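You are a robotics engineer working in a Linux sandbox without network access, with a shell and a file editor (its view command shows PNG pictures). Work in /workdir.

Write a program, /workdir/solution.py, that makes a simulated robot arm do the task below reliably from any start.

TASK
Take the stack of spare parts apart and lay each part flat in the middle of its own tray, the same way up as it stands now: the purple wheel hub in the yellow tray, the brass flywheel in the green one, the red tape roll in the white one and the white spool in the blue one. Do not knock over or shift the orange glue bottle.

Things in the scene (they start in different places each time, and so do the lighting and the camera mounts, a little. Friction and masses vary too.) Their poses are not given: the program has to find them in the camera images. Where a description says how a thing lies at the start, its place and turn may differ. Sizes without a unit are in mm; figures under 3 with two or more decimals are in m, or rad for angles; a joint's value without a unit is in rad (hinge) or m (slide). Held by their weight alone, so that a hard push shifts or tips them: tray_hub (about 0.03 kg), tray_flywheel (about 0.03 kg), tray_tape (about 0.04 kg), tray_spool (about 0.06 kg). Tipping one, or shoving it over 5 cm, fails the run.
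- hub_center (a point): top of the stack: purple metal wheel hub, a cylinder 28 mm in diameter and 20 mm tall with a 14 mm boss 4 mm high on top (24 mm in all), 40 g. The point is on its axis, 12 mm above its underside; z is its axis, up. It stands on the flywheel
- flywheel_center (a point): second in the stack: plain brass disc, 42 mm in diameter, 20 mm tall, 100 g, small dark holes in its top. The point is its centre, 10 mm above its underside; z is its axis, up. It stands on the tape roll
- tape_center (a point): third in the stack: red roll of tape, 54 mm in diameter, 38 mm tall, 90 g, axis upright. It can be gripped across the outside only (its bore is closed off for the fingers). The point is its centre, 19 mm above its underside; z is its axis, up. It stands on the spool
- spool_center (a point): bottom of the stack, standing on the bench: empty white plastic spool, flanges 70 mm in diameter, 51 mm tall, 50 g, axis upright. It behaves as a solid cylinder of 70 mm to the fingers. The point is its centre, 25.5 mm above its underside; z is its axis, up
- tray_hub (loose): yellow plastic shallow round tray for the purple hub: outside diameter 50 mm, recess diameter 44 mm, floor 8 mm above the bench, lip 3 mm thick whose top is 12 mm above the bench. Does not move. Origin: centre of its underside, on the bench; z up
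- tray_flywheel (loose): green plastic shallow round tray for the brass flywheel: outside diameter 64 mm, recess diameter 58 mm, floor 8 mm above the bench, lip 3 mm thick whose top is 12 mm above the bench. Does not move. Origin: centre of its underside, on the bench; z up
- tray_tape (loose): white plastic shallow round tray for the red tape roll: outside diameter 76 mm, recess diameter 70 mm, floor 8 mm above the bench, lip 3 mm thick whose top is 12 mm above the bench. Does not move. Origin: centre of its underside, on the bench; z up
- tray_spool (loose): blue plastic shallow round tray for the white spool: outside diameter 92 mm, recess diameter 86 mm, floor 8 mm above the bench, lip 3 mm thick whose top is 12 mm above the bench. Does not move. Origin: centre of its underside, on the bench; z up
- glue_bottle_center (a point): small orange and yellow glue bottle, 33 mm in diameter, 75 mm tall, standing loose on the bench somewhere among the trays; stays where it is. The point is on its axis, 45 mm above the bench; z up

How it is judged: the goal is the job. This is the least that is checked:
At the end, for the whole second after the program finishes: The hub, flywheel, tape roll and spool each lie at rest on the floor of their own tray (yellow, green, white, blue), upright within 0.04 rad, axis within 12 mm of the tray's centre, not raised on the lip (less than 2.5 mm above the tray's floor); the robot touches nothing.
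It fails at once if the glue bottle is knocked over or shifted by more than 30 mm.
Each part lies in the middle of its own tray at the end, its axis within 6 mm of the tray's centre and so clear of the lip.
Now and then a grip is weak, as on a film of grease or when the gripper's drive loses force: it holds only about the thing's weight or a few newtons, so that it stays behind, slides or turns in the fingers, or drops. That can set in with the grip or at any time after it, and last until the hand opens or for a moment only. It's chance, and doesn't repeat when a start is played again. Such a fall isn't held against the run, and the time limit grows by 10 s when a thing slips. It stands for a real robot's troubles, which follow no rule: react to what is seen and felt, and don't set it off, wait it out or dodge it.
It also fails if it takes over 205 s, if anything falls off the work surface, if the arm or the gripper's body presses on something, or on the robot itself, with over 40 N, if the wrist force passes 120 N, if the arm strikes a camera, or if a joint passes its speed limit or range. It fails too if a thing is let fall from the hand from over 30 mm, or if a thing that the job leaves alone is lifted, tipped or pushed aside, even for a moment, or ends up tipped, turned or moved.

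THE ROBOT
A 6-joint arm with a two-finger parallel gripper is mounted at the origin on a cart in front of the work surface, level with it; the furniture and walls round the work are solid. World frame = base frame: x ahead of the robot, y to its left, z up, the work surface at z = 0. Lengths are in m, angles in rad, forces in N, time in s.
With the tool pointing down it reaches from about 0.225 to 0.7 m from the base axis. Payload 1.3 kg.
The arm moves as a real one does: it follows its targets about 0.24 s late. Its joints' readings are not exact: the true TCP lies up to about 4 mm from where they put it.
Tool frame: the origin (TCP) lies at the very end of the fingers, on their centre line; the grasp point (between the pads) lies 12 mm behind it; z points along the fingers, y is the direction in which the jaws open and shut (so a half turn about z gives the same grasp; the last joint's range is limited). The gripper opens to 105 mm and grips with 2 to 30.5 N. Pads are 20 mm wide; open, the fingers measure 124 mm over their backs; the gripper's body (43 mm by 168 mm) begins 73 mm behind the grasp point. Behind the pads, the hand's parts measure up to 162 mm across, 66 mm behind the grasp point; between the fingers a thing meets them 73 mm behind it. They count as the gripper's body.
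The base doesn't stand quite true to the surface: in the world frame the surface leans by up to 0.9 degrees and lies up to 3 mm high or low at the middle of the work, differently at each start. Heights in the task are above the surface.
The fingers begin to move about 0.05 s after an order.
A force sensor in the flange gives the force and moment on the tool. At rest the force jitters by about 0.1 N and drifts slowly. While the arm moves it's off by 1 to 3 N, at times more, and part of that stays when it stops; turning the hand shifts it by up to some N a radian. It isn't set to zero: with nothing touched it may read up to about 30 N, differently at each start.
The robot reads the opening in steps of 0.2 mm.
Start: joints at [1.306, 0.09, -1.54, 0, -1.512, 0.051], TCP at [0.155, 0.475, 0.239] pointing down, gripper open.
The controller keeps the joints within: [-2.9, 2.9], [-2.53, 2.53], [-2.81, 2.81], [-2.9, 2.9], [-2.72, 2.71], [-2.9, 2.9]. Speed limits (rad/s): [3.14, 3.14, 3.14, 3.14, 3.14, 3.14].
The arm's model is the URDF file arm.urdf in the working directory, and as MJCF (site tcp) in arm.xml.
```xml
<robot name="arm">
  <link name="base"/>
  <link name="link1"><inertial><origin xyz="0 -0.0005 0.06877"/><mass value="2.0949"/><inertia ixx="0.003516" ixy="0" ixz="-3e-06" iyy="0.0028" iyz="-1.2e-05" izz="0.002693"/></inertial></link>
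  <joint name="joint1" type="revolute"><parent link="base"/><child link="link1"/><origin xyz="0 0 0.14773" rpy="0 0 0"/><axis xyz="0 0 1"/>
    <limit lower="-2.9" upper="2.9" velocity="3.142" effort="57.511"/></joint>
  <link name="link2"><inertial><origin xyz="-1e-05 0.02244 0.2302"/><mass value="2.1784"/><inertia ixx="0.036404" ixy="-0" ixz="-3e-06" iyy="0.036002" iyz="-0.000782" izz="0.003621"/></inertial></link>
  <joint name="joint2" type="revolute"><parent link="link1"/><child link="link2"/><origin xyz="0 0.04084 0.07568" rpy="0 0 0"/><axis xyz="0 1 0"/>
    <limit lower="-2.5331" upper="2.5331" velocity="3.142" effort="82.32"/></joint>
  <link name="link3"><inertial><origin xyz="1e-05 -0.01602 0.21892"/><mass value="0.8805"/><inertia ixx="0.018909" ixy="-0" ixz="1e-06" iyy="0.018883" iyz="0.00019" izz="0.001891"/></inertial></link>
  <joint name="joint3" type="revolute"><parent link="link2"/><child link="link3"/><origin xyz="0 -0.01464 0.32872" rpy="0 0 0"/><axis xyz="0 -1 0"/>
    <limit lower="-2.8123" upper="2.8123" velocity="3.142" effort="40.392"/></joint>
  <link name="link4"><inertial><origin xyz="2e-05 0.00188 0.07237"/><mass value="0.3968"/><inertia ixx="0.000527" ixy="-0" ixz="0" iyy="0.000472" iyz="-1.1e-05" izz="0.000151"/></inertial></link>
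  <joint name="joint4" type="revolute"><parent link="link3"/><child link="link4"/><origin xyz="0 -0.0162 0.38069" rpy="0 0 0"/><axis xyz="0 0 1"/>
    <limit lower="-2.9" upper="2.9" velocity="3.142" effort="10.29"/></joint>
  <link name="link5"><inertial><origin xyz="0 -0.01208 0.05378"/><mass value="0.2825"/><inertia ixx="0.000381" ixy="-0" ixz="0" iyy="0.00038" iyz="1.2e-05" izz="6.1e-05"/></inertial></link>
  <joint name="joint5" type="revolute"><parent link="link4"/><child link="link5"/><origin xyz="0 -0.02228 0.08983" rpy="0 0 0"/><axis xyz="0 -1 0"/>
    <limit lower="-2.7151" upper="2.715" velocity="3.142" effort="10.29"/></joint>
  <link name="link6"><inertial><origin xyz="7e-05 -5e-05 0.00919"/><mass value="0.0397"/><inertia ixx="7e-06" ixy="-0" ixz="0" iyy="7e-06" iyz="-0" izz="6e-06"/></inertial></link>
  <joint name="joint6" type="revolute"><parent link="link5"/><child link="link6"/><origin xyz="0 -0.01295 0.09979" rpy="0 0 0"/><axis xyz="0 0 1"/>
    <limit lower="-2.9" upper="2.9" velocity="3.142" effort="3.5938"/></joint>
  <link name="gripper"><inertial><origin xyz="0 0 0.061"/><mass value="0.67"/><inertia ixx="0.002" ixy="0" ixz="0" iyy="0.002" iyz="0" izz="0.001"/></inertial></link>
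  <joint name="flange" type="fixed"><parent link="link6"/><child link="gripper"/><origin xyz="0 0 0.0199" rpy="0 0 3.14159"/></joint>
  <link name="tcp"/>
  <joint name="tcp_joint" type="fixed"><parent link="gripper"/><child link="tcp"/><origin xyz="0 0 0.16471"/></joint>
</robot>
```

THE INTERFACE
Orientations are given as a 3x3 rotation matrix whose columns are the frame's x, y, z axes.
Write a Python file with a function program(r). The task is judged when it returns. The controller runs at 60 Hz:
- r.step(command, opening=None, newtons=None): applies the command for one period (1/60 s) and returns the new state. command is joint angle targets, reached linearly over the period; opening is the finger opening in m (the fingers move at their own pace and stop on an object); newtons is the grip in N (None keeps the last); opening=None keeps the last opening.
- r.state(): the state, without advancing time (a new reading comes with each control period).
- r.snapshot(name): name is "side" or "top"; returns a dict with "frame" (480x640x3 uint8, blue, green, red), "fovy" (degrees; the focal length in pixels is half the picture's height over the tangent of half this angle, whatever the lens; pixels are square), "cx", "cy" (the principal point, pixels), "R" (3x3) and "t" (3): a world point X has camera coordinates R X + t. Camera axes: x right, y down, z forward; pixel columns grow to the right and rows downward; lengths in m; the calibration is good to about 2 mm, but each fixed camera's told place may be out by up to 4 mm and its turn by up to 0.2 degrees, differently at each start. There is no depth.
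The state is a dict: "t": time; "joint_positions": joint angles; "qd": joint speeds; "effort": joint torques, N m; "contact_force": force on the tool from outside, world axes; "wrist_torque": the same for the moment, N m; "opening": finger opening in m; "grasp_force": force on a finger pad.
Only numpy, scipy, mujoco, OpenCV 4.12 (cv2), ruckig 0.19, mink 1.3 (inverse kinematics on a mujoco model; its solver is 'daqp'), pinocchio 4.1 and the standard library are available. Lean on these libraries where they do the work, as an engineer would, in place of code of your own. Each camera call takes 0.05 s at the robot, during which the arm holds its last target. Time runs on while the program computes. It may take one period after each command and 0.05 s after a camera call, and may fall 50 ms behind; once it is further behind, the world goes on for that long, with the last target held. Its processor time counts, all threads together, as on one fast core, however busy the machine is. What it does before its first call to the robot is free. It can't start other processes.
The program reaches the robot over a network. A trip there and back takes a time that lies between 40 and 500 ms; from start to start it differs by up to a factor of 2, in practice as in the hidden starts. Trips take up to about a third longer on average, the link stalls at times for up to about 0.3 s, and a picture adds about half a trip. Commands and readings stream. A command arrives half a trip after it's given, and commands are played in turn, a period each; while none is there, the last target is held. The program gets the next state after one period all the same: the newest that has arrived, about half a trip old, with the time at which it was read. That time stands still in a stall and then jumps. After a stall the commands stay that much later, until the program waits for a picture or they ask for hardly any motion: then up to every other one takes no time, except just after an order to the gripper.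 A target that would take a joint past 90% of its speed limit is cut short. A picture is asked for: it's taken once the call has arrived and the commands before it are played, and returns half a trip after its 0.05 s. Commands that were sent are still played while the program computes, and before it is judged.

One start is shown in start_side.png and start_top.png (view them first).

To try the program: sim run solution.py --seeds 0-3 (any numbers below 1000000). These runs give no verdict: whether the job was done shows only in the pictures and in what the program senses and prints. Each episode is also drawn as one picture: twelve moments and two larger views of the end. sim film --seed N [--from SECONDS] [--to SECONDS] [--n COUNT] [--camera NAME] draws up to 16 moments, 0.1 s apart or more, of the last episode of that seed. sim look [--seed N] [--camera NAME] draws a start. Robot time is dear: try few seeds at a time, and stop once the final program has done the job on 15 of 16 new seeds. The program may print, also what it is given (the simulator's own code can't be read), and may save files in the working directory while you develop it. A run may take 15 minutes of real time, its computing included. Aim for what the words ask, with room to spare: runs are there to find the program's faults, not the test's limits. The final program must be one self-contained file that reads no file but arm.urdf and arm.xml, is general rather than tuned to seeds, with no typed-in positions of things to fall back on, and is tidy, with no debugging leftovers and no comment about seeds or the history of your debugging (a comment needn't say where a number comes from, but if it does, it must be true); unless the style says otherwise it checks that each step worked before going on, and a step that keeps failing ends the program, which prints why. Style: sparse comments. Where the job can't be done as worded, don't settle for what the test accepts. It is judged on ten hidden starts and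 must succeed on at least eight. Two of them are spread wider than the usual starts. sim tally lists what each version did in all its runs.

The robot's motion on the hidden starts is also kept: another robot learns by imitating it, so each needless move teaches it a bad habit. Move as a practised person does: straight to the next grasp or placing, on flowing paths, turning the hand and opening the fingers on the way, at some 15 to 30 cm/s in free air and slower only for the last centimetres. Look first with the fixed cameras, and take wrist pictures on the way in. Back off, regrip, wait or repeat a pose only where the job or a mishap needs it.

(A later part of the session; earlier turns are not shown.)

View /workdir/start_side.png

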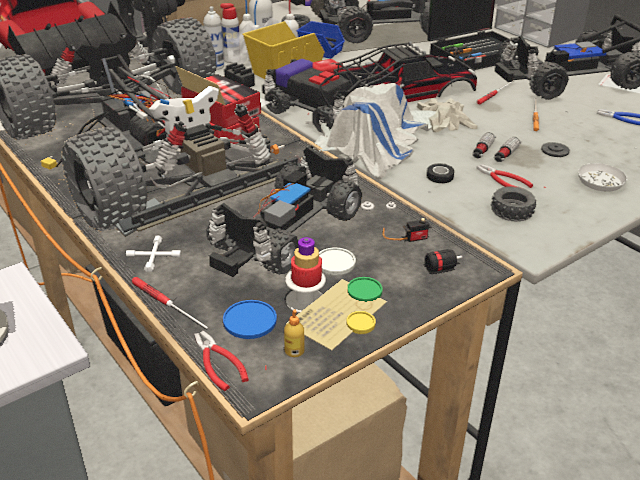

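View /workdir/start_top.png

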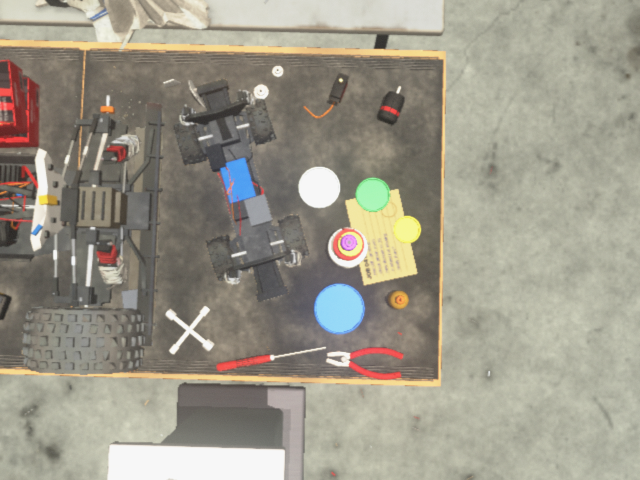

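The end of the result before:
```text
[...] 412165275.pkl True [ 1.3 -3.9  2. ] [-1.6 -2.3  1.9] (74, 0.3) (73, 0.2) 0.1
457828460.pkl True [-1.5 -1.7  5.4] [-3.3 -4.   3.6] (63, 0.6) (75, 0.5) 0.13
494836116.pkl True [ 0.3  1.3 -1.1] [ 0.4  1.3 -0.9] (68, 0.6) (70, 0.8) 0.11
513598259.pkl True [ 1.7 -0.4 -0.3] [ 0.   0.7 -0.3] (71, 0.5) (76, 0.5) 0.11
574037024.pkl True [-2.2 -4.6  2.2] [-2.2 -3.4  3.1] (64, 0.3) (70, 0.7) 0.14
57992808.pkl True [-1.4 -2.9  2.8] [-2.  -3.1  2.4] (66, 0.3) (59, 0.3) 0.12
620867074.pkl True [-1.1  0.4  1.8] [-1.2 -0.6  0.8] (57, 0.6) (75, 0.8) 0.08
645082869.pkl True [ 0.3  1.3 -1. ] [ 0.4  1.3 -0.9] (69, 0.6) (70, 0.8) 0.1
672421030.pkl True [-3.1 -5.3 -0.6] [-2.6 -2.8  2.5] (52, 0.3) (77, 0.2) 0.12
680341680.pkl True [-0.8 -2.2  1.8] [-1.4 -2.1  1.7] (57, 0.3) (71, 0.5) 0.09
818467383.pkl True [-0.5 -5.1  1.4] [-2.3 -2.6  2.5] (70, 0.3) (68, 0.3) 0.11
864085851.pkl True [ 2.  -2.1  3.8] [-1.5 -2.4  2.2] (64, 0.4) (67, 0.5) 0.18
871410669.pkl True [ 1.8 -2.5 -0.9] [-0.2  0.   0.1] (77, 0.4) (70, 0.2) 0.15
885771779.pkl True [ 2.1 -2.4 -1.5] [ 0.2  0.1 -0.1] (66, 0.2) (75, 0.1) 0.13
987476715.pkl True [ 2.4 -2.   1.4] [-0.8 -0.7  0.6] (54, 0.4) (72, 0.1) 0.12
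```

```bash
cd /workdir; awk 'length>120' solution.py; sed -n '/def survey/,/^class Arm/p' solution.py; sim run solution.py --seeds 111,113,117,121,124,138,141,156
```

```text
    def survey(self, hand=()):
        """Fit the cameras' errors, the surface and the things' places to the first pictures and those of the hand."""
        start = np.array([thing.centre[:2] for thing in self.things])
        self.pivot = start.mean(axis=0)
        spread = np.concatenate([np.repeat([0.002, 0.003] * 2, 3), [0.003, 0.01, 0.01]])

        def residuals(x):
            errors = x[:15] * spread
            self.top.correct(errors[:6])
            self.side.correct(errors[6:12])
            self.plane = errors[12:]
            xy = start + 0.003 * x[15:].reshape(-1, 2)
            out = [x[:15], 0.1 * x[15:]] + [sighting.residual(point) for sighting, point in hand]
            for thing, centre, seen in zip(self.things, np.column_stack([xy, self.surface(xy) + self.levels]),
                                           self.sightings):
                thing.centre = centre
                out += [sighting.residual(centre) for sighting in seen]
            return np.concatenate(out)

        residuals(least_squares(residuals, np.zeros(15 + start.size), loss="soft_l1", f_scale=2, ftol=1e-3).x)

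    def calibrate(self, position, R):
        """Tie the cameras to the arm by the outline of the gripper's casing. Says whether the two views agree."""
        corners = position + CASING @ R.T
        lid = corners[corners[:, 2] > corners[:, 2].mean()]
        hand = []
        for camera, points, colour, reach in (self.side, corners, "grey", 9), (self.top, lid, None, 5):
            middle = points.mean(axis=0)
            hand.append((camera.sight([points], middle, colour, reach, count=160), middle))
            self.survey(hand)
        return all(seen.score > 0.25 and np.linalg.norm(seen.residual(middle)) < 3 for seen, middle in hand)

    def map_clutter(self):
        """How much fine detail that belongs to none of the known things lies round each pixel of the top view."""
        frame = self.top.frame
        grey = np.log(cv2.cvtColor(frame, cv2.COLOR_BGR2GRAY).astype(np.float32) + 5)
        detail = abs(cv2.GaussianBlur(grey, (0, 0), 0.8) - cv2.GaussianBlur(grey, (0, 0), 2)) > 0.06
        known = colour_mask(frame, "paper").astype(np.uint8)
        for thing in self.things:
            for hull in self.top.hulls(thing.pieces(thing.centre, UP)):
                cv2.fillConvexPoly(known, np.rint(hull).astype(np.int32), 1)
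        detail &= cv2.dilate(known, cv2.getStructuringElement(cv2.MORPH_ELLIPSE, (13, 13))) == 0
        return np.minimum(8 * cv2.GaussianBlur(detail.astype(np.float32), (0, 0), 6), 1)

    def clutter_at(self, points):
        u, v = np.rint(self.top.project(points)).astype(int).T
        return self.clutter[v.clip(0, self.clutter.shape[0] - 1), u.clip(0, self.clutter.shape[1] - 1)]

    def measure(self, thing, guess, axis, cameras, slack, reach=6):
        """The thing's centre near a guess whose height is good to `slack`, and a score for each camera."""
        pieces = thing.pieces(guess, axis)
        seen = [camera.sight(pieces, guess, thing.colour, reach) for camera in cameras]
        scores = np.array([sighting.score for sighting in seen])
        used = [s for s, score in zip(seen, scores) if score > 0.6 * scores.max()]

        def residuals(shift):
            return np.concatenate([shift / [0.02, 0.02, slack], *(s.residual(guess + shift) for s in used)])

        return guess + least_squares(residuals, np.zeros(3), x_scale=0.001, method="lm").x, scores

    def refresh(self, thing, cameras, enough=0.6):
        """Update a thing that should be about where and how it was, and say whether it is."""
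        centre, scores = self.measure(thing, thing.centre, thing.axis, cameras, 0.0003)
        from_above = cameras[0] is self.top and scores[0] > 0.75 and thing.marked and thing.axis[2] > 0.5
        if scores.max() < enough or (from_above and not self.top.shows_hole(thing, centre, UP)):
            return False
        thing.centre = np.append(centre[:2], thing.centre[2])
        return True

    def relocate(self, thing):
        """Find a tray or the bottle, which a falling part may have knocked aside. A hidden one keeps its place."""
        if not self.refresh(thing, [self.top]):
            for place in self.top.candidates(thing, UP, thing.centre[2], 3):
                centre, (score,) = self.measure(thing, place, UP, [self.top], 0.0003)
                if score > 0.6 and apart(centre, thing.centre) < 0.05:
                    thing.centre = centre
                    return

    def support(self, part, point):
        """The height of what the part would rest on at this point."""
        height = self.surface(point)
        for thing in self.things:
            if thing is not part and apart(point, thing.centre) < thing.footprint and not thing.covers(part):
                height = max(height, thing.top - (TRAY_LIP - TRAY_FLOOR) * (thing in self.trays))
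        return height

    def search(self, part):
        """Look everywhere for a part, standing or lying, and say whether it was found."""
        def tried(place, axis):
            pixel = self.top.project(place)
            for _ in range(2):
                place = self.top.at_height(pixel, self.support(part, place) + part.rest_height(axis))
            fits = [self.measure(part, place, axis, cameras, 0.004, reach=8) for cameras in (self.cameras, changes)]
            return max(((scores @ [0.6, 0.4], centre, axis) for centre, scores in fits), key=lambda fit: fit[0])

        def best(*axes):
            guesses = [(place, axis) for axis in axes
                       for place in changes[0].candidates(part, axis, self.plane[0] + part.rest_height(axis), 2)]
            return max((tried(*guess) for guess in [(part.centre, axes[0]), *guesses]), key=lambda fit: fit[0])

        changes = [camera.changes() for camera in self.cameras]
        _, centre, axis = best(*map(unit, np.arange(12) * np.pi / 12))
        headings = azimuth(axis) + np.add.outer([0, np.pi], np.linspace(-0.4, 0.4, 13))
        fits = [[tried(centre, unit(heading)) for heading in row] for row in headings]
        scores = gaussian_filter1d([[fit[0] for fit in row] for row in fits], 1.5)
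        end, index = np.unravel_index(scores.argmax(), scores.shape)
        lying, standing = fits[end][index], best(UP)
        lead = 0.1 if not part.marked or self.top.shows_hole(part, standing[1], UP) else 0.0
        score, centre, axis = standing if standing[0] + lead > lying[0] else lying
        if score < 0.5:
            return False
        part.centre, part.axis = centre, axis
        self.find_top_end(part)
        return True

    def find_top_end(self, part):
        camera = self.side if part.lying else self.top
        view = camera.origin - part.centre
        facing = part.axis @ view / np.linalg.norm(view)
        if part.marked and abs(facing) > 0.3:
            near = np.sign(facing) * part.axis
            part.axis = near if camera.shows_hole(part, part.centre, near) else -near
        elif part.lying and not part.marked:
            print(f"{part.name}: it lies on its side and its ends look alike, so which was the top is a guess")

    def cradles(self, part):
        """The empty trays that the part fits in."""
        return [tray for tray in self.trays if tray.radius >= part.tray.radius and all(
            other is part or apart(other.centre, tray.centre) > tray.radius for other in self.parts)]

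    def done(self, part):
        error = part.centre - part.seat(part.tray, UP)
        return part.axis[2] > 0.5 and np.hypot(*error[:2]) < CENTRED and error[2] < 0.006

    def next_part(self):
        def in_the_way(other, part):
            return 2 * other.covers(part) + (apart(other.centre, part.tray.centre) < other.footprint + part.radius)

        left = [part for part in self.parts if not self.done(part)]
        return min(left, default=None,
                   key=lambda part: sum(in_the_way(other, part) for other in self.parts if other is not part))

    def risk(self, pose, part):
        """A cost for the hand's nearness to anything but the part."""
        points = pose[:3] + hand_points(part.opening) @ rotation(pose).T
        gaps = np.array([np.maximum(apart(points, thing.centre) - thing.footprint, points[:, 2] - thing.top).min()
                         for thing in self.things if thing is not part])
        clutter = np.mean(self.clutter_at(points) * (CLEAR_HEIGHT - points[:, 2]).clip(0, 0.06))
        touching = gaps.min() < 0.001 or (pose[4] != 0 and clutter > 0.003)
        return BLOCKED * touching + 4 * np.sum(np.maximum(1 - gaps / 0.018, 0) ** 2) + 600 * clutter


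def line(start, goal):
    return np.linspace(start, goal, int(np.linalg.norm((goal - start) * METRIC) / 0.001) + 3)


def arc(start, goal, height, leave, enter, bend=0.06):
    """Straight up by `leave`, over at `height` on rounded corners while turning, and straight down by `enter`."""
    span = apart(goal, start)
    ahead = (goal - start) * [1, 1, 0, 0, 0] * min(bend, span / 2) / max(span, 1e-6)
    t = np.linspace(0, 1, 60)[:, None]

    def corner(end, straight, reach):
        apex, foot = end.copy(), end.copy()
        apex[2] = max(height, end[2] + straight)
        foot[2] = max(end[2] + straight, apex[2] - bend)
        return foot, (1 - t) ** 2 * foot + 2 * t * (1 - t) * apex + t ** 2 * (apex + reach)

    rise_end, rising = corner(start, leave, ahead)
    fall_start, falling = corner(goal, enter, -ahead)
    middle = np.vstack([rising, line(rising[-1], falling[-1]), falling[::-1]])
    s = np.append(0, np.cumsum(np.linalg.norm(np.diff(middle[:, :3], axis=0), axis=1)))
    s = s / s[-1] if s[-1] > 1e-3 else np.linspace(0, 1, len(s))
    middle[:, 3:] = start[3:] + (s * s * (3 - 2 * s))[:, None] * (goal - start)[3:]
    return np.vstack([line(start, rise_end), middle, line(fall_start, goal)])


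def timed(path, creep=0.0):
    """One pose a period along a path: slower in bends and at both ends, and creeping over the last `creep` metres."""
    s = np.append(0, np.cumsum(np.linalg.norm(np.diff(path, axis=0) * METRIC, axis=1)))
    if s[-1] < 1e-5:
        return path[-1:]
    even, ds = np.linspace(0, s[-1], int(s[-1] / 0.001) + 4, retstep=True)
    path = np.column_stack([np.interp(even, s, column) for column in path.T])
    bend = np.linalg.norm(np.gradient(np.gradient(path * METRIC, ds, axis=0), ds, axis=0), axis=1)
    v = np.minimum(SPEED, np.sqrt(ACCELERATION / (gaussian_filter1d(bend, 3) + 1e-6)))
    left = s[-1] - even - creep
    v = np.minimum(v, np.where(left < 0, CREEP, 0.035 + 3.5 * left))
    v[0] = v[-1] = 0
    gain = 2 * ACCELERATION * even
    v = np.sqrt(np.minimum(np.minimum.accumulate(v ** 2 - gain) + gain,
                           np.minimum.accumulate((v ** 2 + gain)[::-1])[::-1] - gain).clip(0))
    t = np.append(0, np.cumsum(2 * ds / (v[1:] + v[:-1])))
    ticks = np.arange(-4 * DT, t[-1] + 6 * DT, DT)
    return gaussian_filter1d(np.column_stack([np.interp(ticks, t, column) for column in path.T]), 2.5, axis=0,
                             mode="nearest")


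class Arm:
seed 111: ran (30.72 s, 0.19 s of it while the program computed)
  peaks (forces smoothed over 0.04 s; joint_speed as a share of its limit): {'wrist_N': 5.9, 'joint_speed': 0.33}
  printed:
    Done. Off centre: hub 0.6 mm, flywheel 1.2 mm, tape roll 1.4 mm, spool 0.6 mm
seed 113: ran (31.24 s, 0.33 s of it while the program computed)
  peaks (forces smoothed over 0.04 s; joint_speed as a share of its limit): {'wrist_N': 3.43, 'joint_speed': 0.39}
  printed:
    Done. Off centre: hub 0.1 mm, flywheel 0.2 mm, tape roll 1.8 mm, spool 0.4 mm
seed 117: ran (33.03 s, 0.32 s of it while the program computed)
  peaks (forces smoothed over 0.04 s; joint_speed as a share of its limit): {'wrist_N': 5.42, 'joint_speed': 0.27}
  printed:
    Done. Off centre: hub 0.8 mm, flywheel 1.3 mm, tape roll 0.7 mm, spool 0.3 mm
seed 121: ran (32.07 s, 0.4 s of it while the program computed)
  peaks (forces smoothed over 0.04 s; joint_speed as a share of its limit): {'wrist_N': 3.18, 'joint_speed': 0.36}
  printed:
    Done. Off centre: hub 1.0 mm, flywheel 1.8 mm, tape roll 1.2 mm, spool 1.7 mm
seed 124: ran (31.77 s, 0.38 s of it while the program computed)
  peaks (forces smoothed over 0.04 s; joint_speed as a share of its limit): {'wrist_N': 2.29, 'joint_speed': 0.37}
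  printed:
    Done. Off centre: hub 1.2 mm, flywheel 2.1 mm, tape roll 0.8 mm, spool 3.0 mm
seed 138: ran (33.67 s, 0.33 s of it while the program computed)
  peaks (forces smoothed over 0.04 s; joint_speed as a share of its limit): {'wrist_N': 7.07, 'joint_speed': 0.33}
  printed:
    Done. Off centre: hub 0.5 mm, flywheel 1.2 mm, tape roll 0.9 mm, spool 2.5 mm
seed 141: ran (34.77 s, 0.3 s of it while the program computed)
  peaks (forces smoothed over 0.04 s; joint_speed as a share of its limit): {'wrist_N': 1.92, 'joint_speed': 0.33}
  printed:
    Done. Off centre: hub 1.7 mm, flywheel 0.8 mm, tape roll 1.9 mm, spool 1.1 mm
seed 156: ran (30.18 s, 0.3 s of it while the program computed)
  peaks (forces smoothed over 0.04 s; joint_speed as a share of its limit): {'wrist_N': 5.94, 'joint_speed': 0.37}
  printed:
    Done. Off centre: hub 0.8 mm, flywheel 2.1 mm, tape roll 1.4 mm, spool 2.0 mm
seed 111 drawn, picture: /workdir/pics/film_48_111.png
seed 113 drawn, picture: /workdir/pics/film_48_113.png
seed 117 drawn, picture: /workdir/pics/film_48_117.png
seed 121 drawn, picture: /workdir/pics/film_48_121.png
seed 124 drawn, picture: /workdir/pics/film_48_124.png
seed 138 drawn, picture: /workdir/pics/film_48_138.png
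seed 141 drawn, picture: /workdir/pics/film_48_141.png
seed 156 drawn, picture: /workdir/pics/film_48_156.png
8 run
```

```bash
cd /workdir; sim run solution.py --seeds 500-507 | grep -v '^  printed'; python - <<'E'
import cv2,glob,numpy as np
F=[sorted(glob.glob(f'pics/film_*_{s}.png'))[-1] for s in (111,113,117,121,124,138,141,156,*range(500,508))]
T=[]
for f in F:
    im=cv2.imread(f)[675:]
    T.append(cv2.convertScaleAbs(cv2.resize(np.hstack([im[130:350,215:435],im[140:360,775:1005]]),None,fx=1.15,fy=1.15,interpolation=cv2.INTER_CUBIC),alpha=1.3))
cv2.imwrite('pics/a.png',np.vstack([np.hstack(T[k:k+4]) for k in range(0,16,4)]))
E
```

View /workdir/pics/a.png

View /workdir/pics/film_48_124.png

```text
seed 500: ran (35.77 s, 0.39 s of it while the program computed)
  peaks (forces smoothed over 0.04 s; joint_speed as a share of its limit): {'wrist_N': 5.69, 'joint_speed': 0.31}
    hub: it stayed behind
    Done. Off centre: hub 1.1 mm, flywheel 1.0 mm, tape roll 0.7 mm, spool 3.3 mm
seed 501: ran (40.76 s, 1.26 s of it while the program computed)
  peaks (forces smoothed over 0.04 s; joint_speed as a share of its limit): {'wrist_N': 9.2, 'joint_speed': 0.34}
    spool: it slipped out of the fingers
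    Done. Off centre: hub 1.5 mm, flywheel 1.7 mm, tape roll 0.7 mm, spool 3.3 mm
seed 502: ran (33.62 s, 0.33 s of it while the program computed)
  peaks (forces smoothed over 0.04 s; joint_speed as a share of its limit): {'wrist_N': 5.4, 'joint_speed': 0.29}
    Done. Off centre: hub 0.6 mm, flywheel 0.6 mm, tape roll 1.1 mm, spool 1.2 mm
seed 503: ran (33.68 s, 0.38 s of it while the program computed)
  peaks (forces smoothed over 0.04 s; joint_speed as a share of its limit): {'wrist_N': 3.28, 'joint_speed': 0.37}
    Done. Off centre: hub 1.0 mm, flywheel 2.2 mm, tape roll 1.6 mm, spool 2.7 mm
seed 504: ran (32.02 s, 0.25 s of it while the program computed)
  peaks (forces smoothed over 0.04 s; joint_speed as a share of its limit): {'wrist_N': 2.31, 'joint_speed': 0.3}
    Done. Off centre: hub 1.5 mm, flywheel 2.1 mm, tape roll 2.4 mm, spool 0.6 mm
seed 505: ran (32.22 s, 0.27 s of it while the program computed)
  peaks (forces smoothed over 0.04 s; joint_speed as a share of its limit): {'wrist_N': 3.18, 'joint_speed': 0.31}
    Done. Off centre: hub 0.3 mm, flywheel 2.4 mm, tape roll 1.0 mm, spool 0.4 mm
seed 506: ran (33.23 s, 0.37 s of it while the program computed)
  peaks (forces smoothed over 0.04 s; joint_speed as a share of its limit): {'wrist_N': 16.4, 'joint_speed': 0.49}
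    Done. Off centre: hub 0.9 mm, flywheel 0.8 mm, tape roll 1.3 mm, spool 1.3 mm
seed 507: ran (30.3 s, 0.31 s of it while the program computed)
  peaks (forces smoothed over 0.04 s; joint_speed as a share of its limit): {'wrist_N': 4.92, 'joint_speed': 0.34}
    Done. Off centre: hub 1.2 mm, flywheel 1.3 mm, tape roll 0.4 mm, spool 2.4 mm
seed 500 drawn, picture: /workdir/pics/film_56_500.png
seed 501 drawn, picture: /workdir/pics/film_56_501.png
seed 502 drawn, picture: /workdir/pics/film_56_502.png
seed 503 drawn, picture: /workdir/pics/film_56_503.png
seed 504 drawn, picture: /workdir/pics/film_56_504.png
seed 505 drawn, picture: /workdir/pics/film_56_505.png
seed 506 drawn, picture: /workdir/pics/film_56_506.png
seed 507 drawn, picture: /workdir/pics/film_56_507.png
8 run
```

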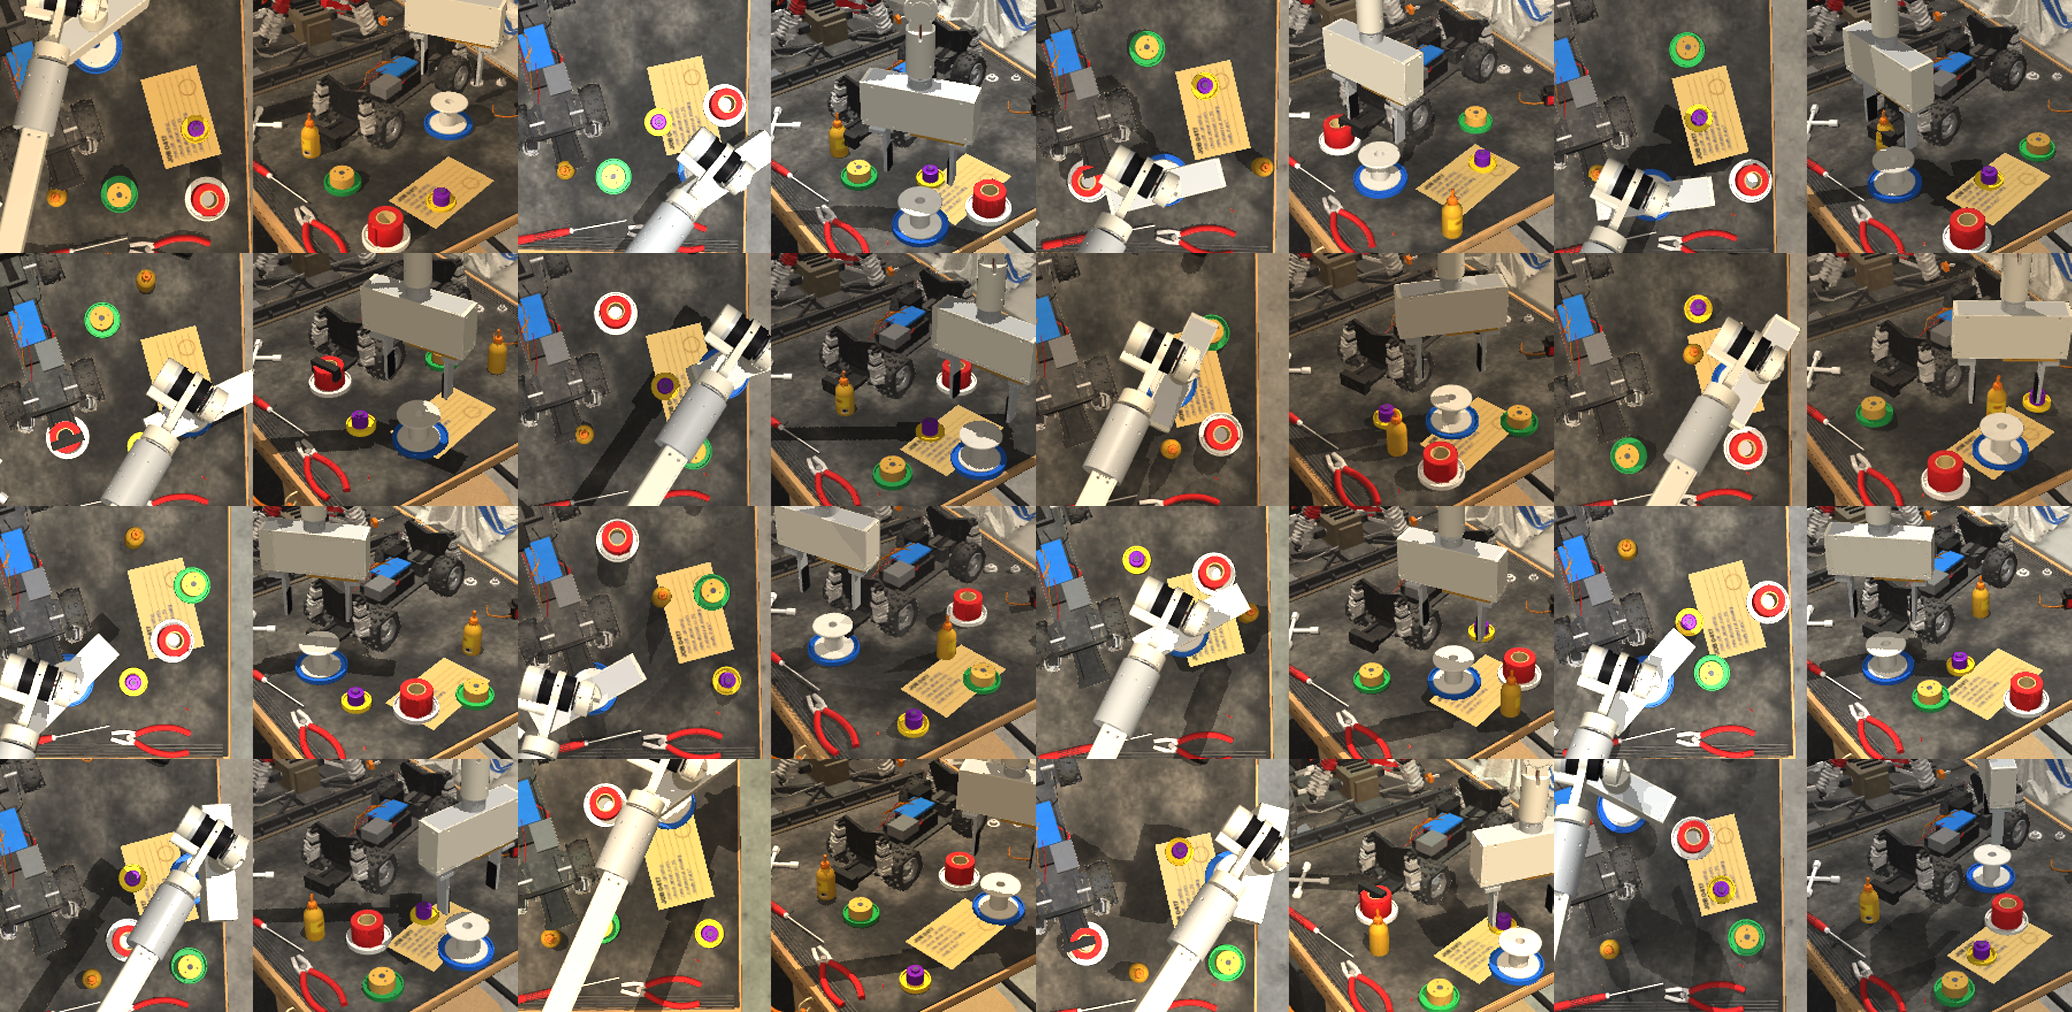

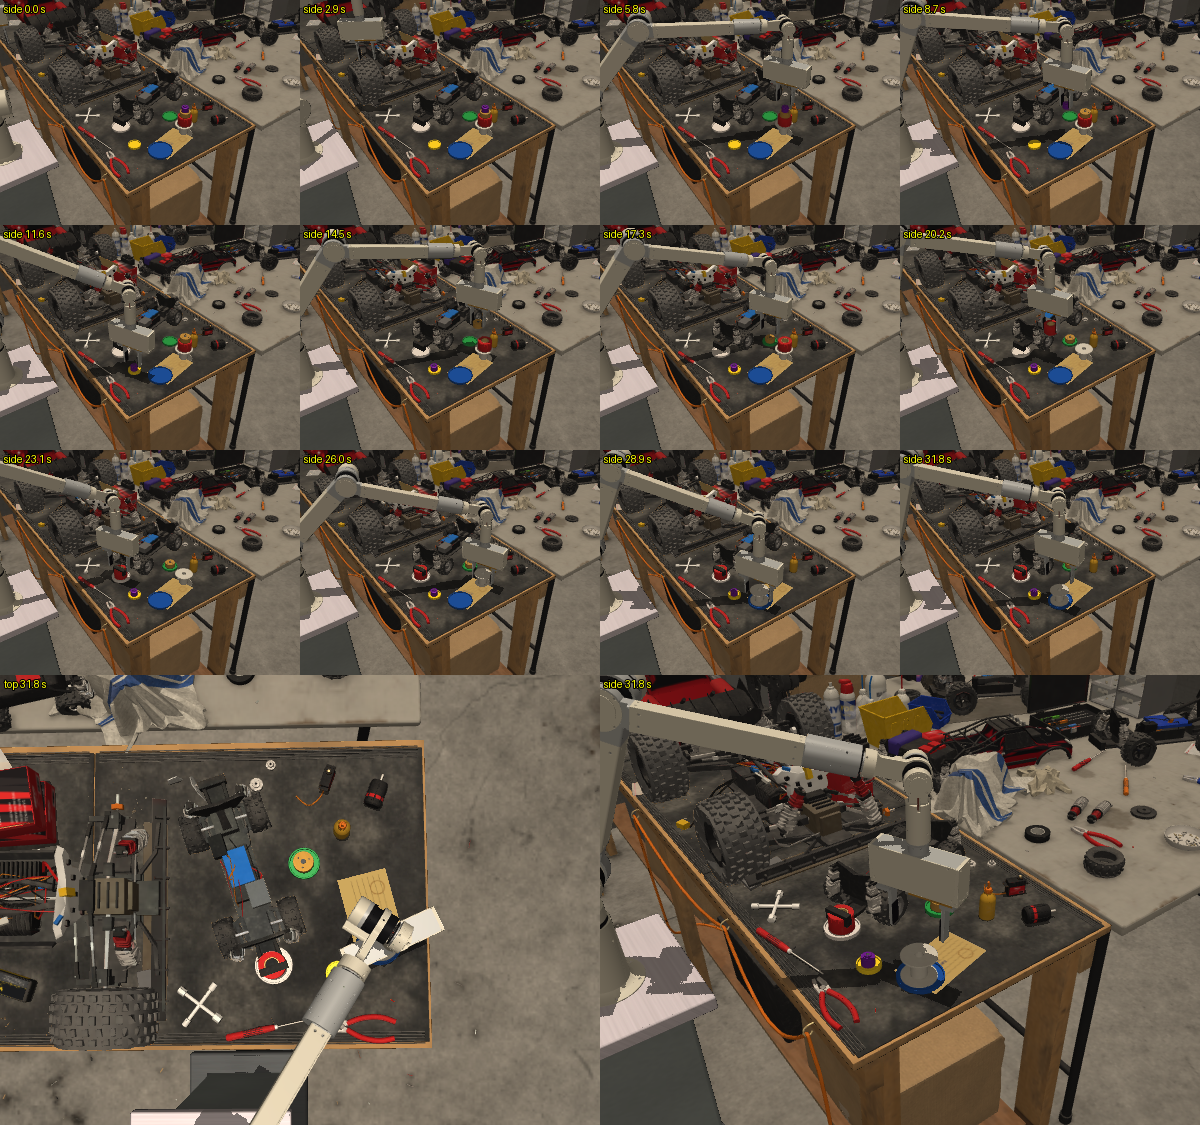

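```bash
cd /workdir; sim film --seed 501 --from 26 --to 30.5 --n 16 --camera side; sim film --seed 506 --from 8 --to 31 --n 16 --camera side; sim tally solution.py; python - <<'E'
import cv2,glob,numpy as np
out=[]
for s in (501,506):
    im=cv2.imread(sorted(glob.glob(f'pics/part_*_{s}.png'))[-1])
    T=[cv2.resize(im[r*225+60:r*225+190,c*300+90:c*300+220],None,fx=2,fy=2,interpolation=cv2.INTER_CUBIC) for r in range(4) for c in range(4)]
    out+=[np.hstack(T[:8]),np.hstack(T[8:])]
cv2.imwrite('pics/a.png',cv2.convertScaleAbs(np.vstack(out),alpha=1.5))
E
mkdir -p dev; mv $(ls *.py | grep -v '^solution.py$') data looks dev/; rm -rf __pycache__; ls
```

View /workdir/pics/a.png

```text
picture: /workdir/pics/part_2_501.png
picture: /workdir/pics/part_3_506.png
versions 1-1: 12 runs
version 2, probe2.py: 1 runs, on seeds 0; peak wrist force 11 N, highest fall 0 mm, largest shift of a thing to be left alone 0 mm
version 3, probe3.py: 1 runs, on seeds 1; peak wrist force 47 N, highest fall 0 mm, largest shift of a thing to be left alone 0 mm
version 4, dev.py: 4 runs, on seeds 0-3; peak wrist force 18 N, highest fall 7 mm, largest shift of a thing to be left alone 0 mm
version 5, dev.py: 4 runs, on seeds 0-3; peak wrist force 15 N, highest fall 0 mm, largest shift of a thing to be left alone 0 mm
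version 6, dev.py: 8 runs, on seeds 4-11; peak wrist force 10 N, highest fall 0 mm, largest shift of a thing to be left alone 0 mm
version 7, dev.py: 2 runs, on seeds 12-13; peak wrist force 7 N, highest fall 691 mm, largest shift of a thing to be left alone 0 mm
version 8, dev.py: 2 runs, on seeds 12-13; peak wrist force 59 N, highest fall 1 mm, largest shift of a thing to be left alone 0 mm
version 9, dev.py: 1 runs, on seeds 12; peak wrist force 8 N, highest fall 0 mm, largest shift of a thing to be left alone 0 mm
version 10, dev2.py: 1 runs, on seeds 14; peak wrist force 2 N, highest fall 1 mm, largest shift of a thing to be left alone 0 mm
version 11, dev.py: 1 runs, on seeds 15; peak wrist force 17 N, highest fall 0 mm, largest shift of a thing to be left alone 0 mm
version 12, dev2.py: 3 runs, on seeds 16-18; peak wrist force 17 N, highest fall 102 mm, largest shift of a thing to be left alone 0 mm
version 13, solution.py as it stands: 16 runs, on seeds 111,113,117,121,124,138,141,156,500-507; peak wrist force 16 N, highest fall 0 mm, largest shift of a thing to be left alone 0 mm
arm.urdf
arm.xml
dev
pics
solution.py
start_side.png
start_top.png
```

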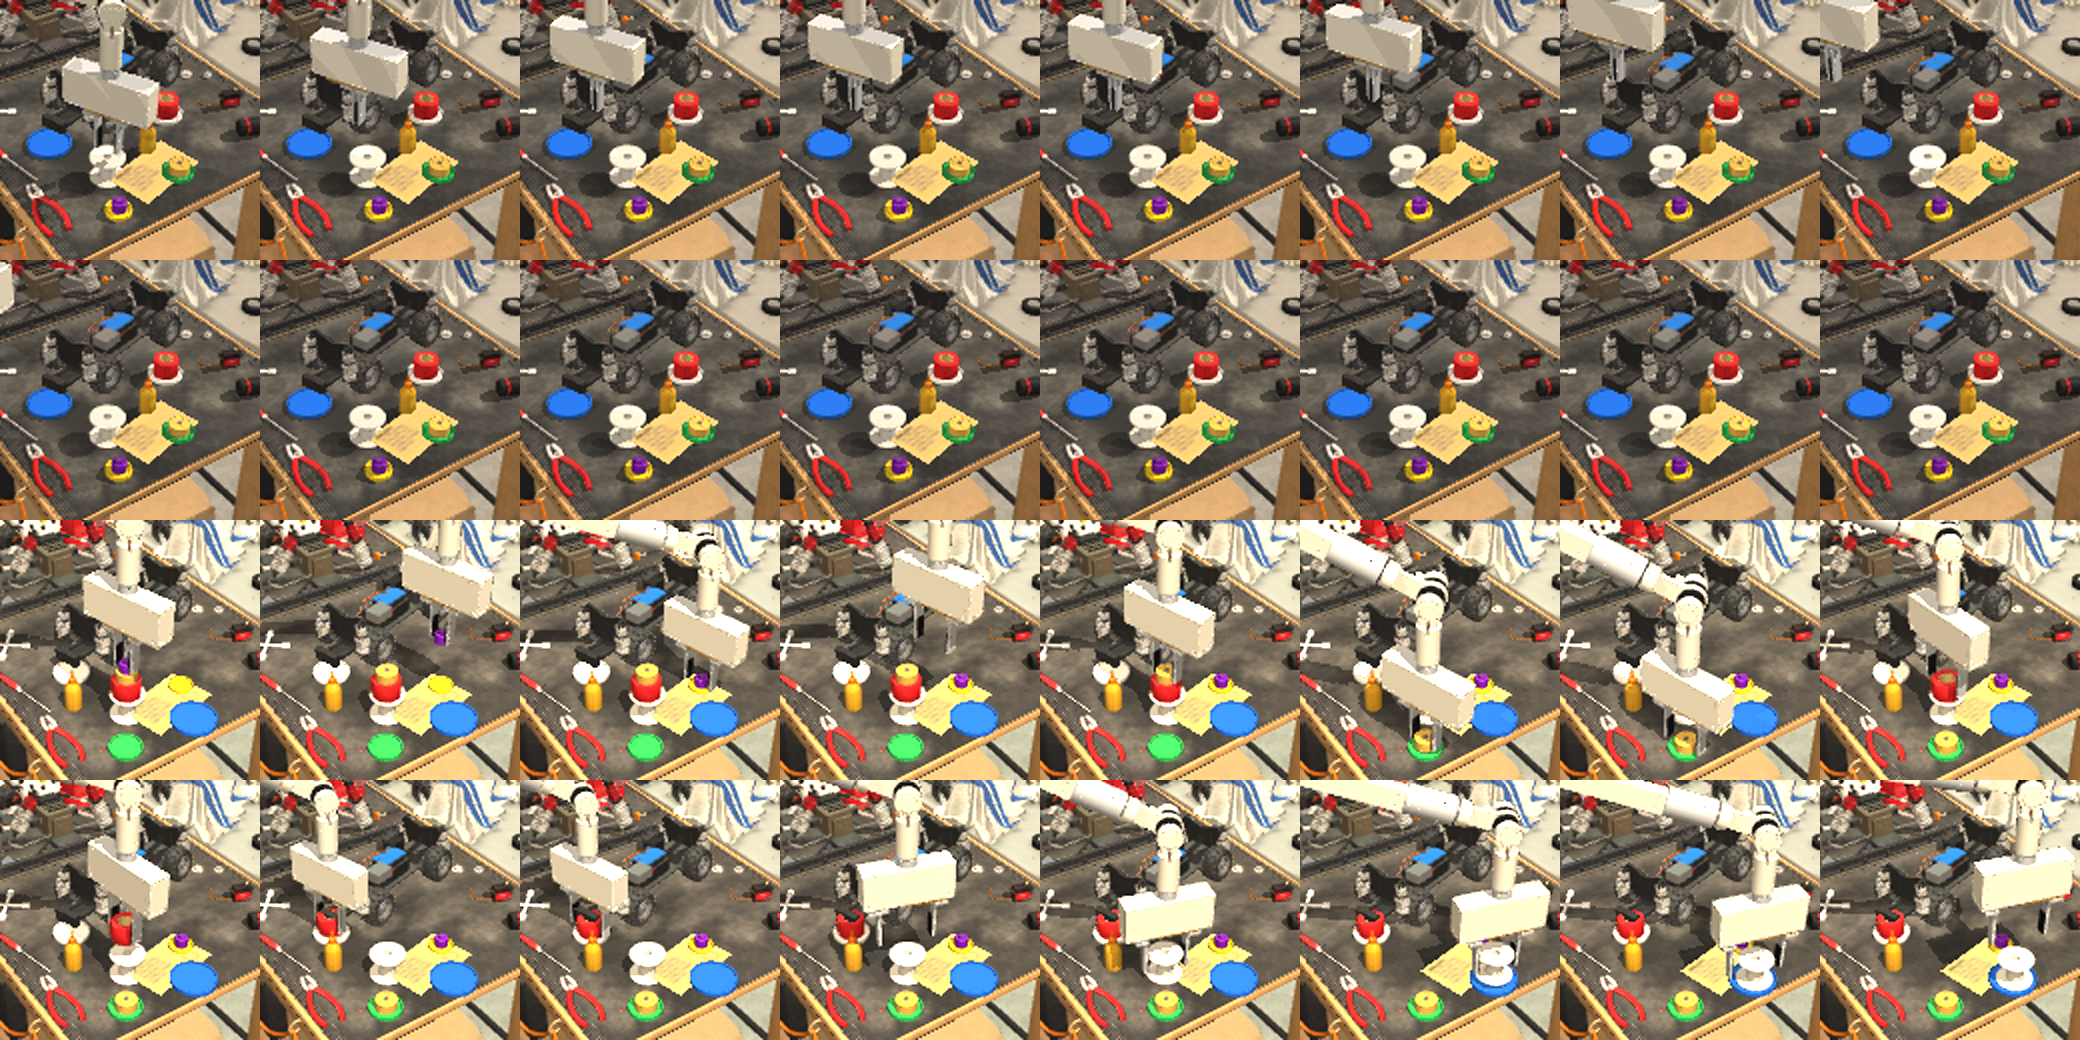

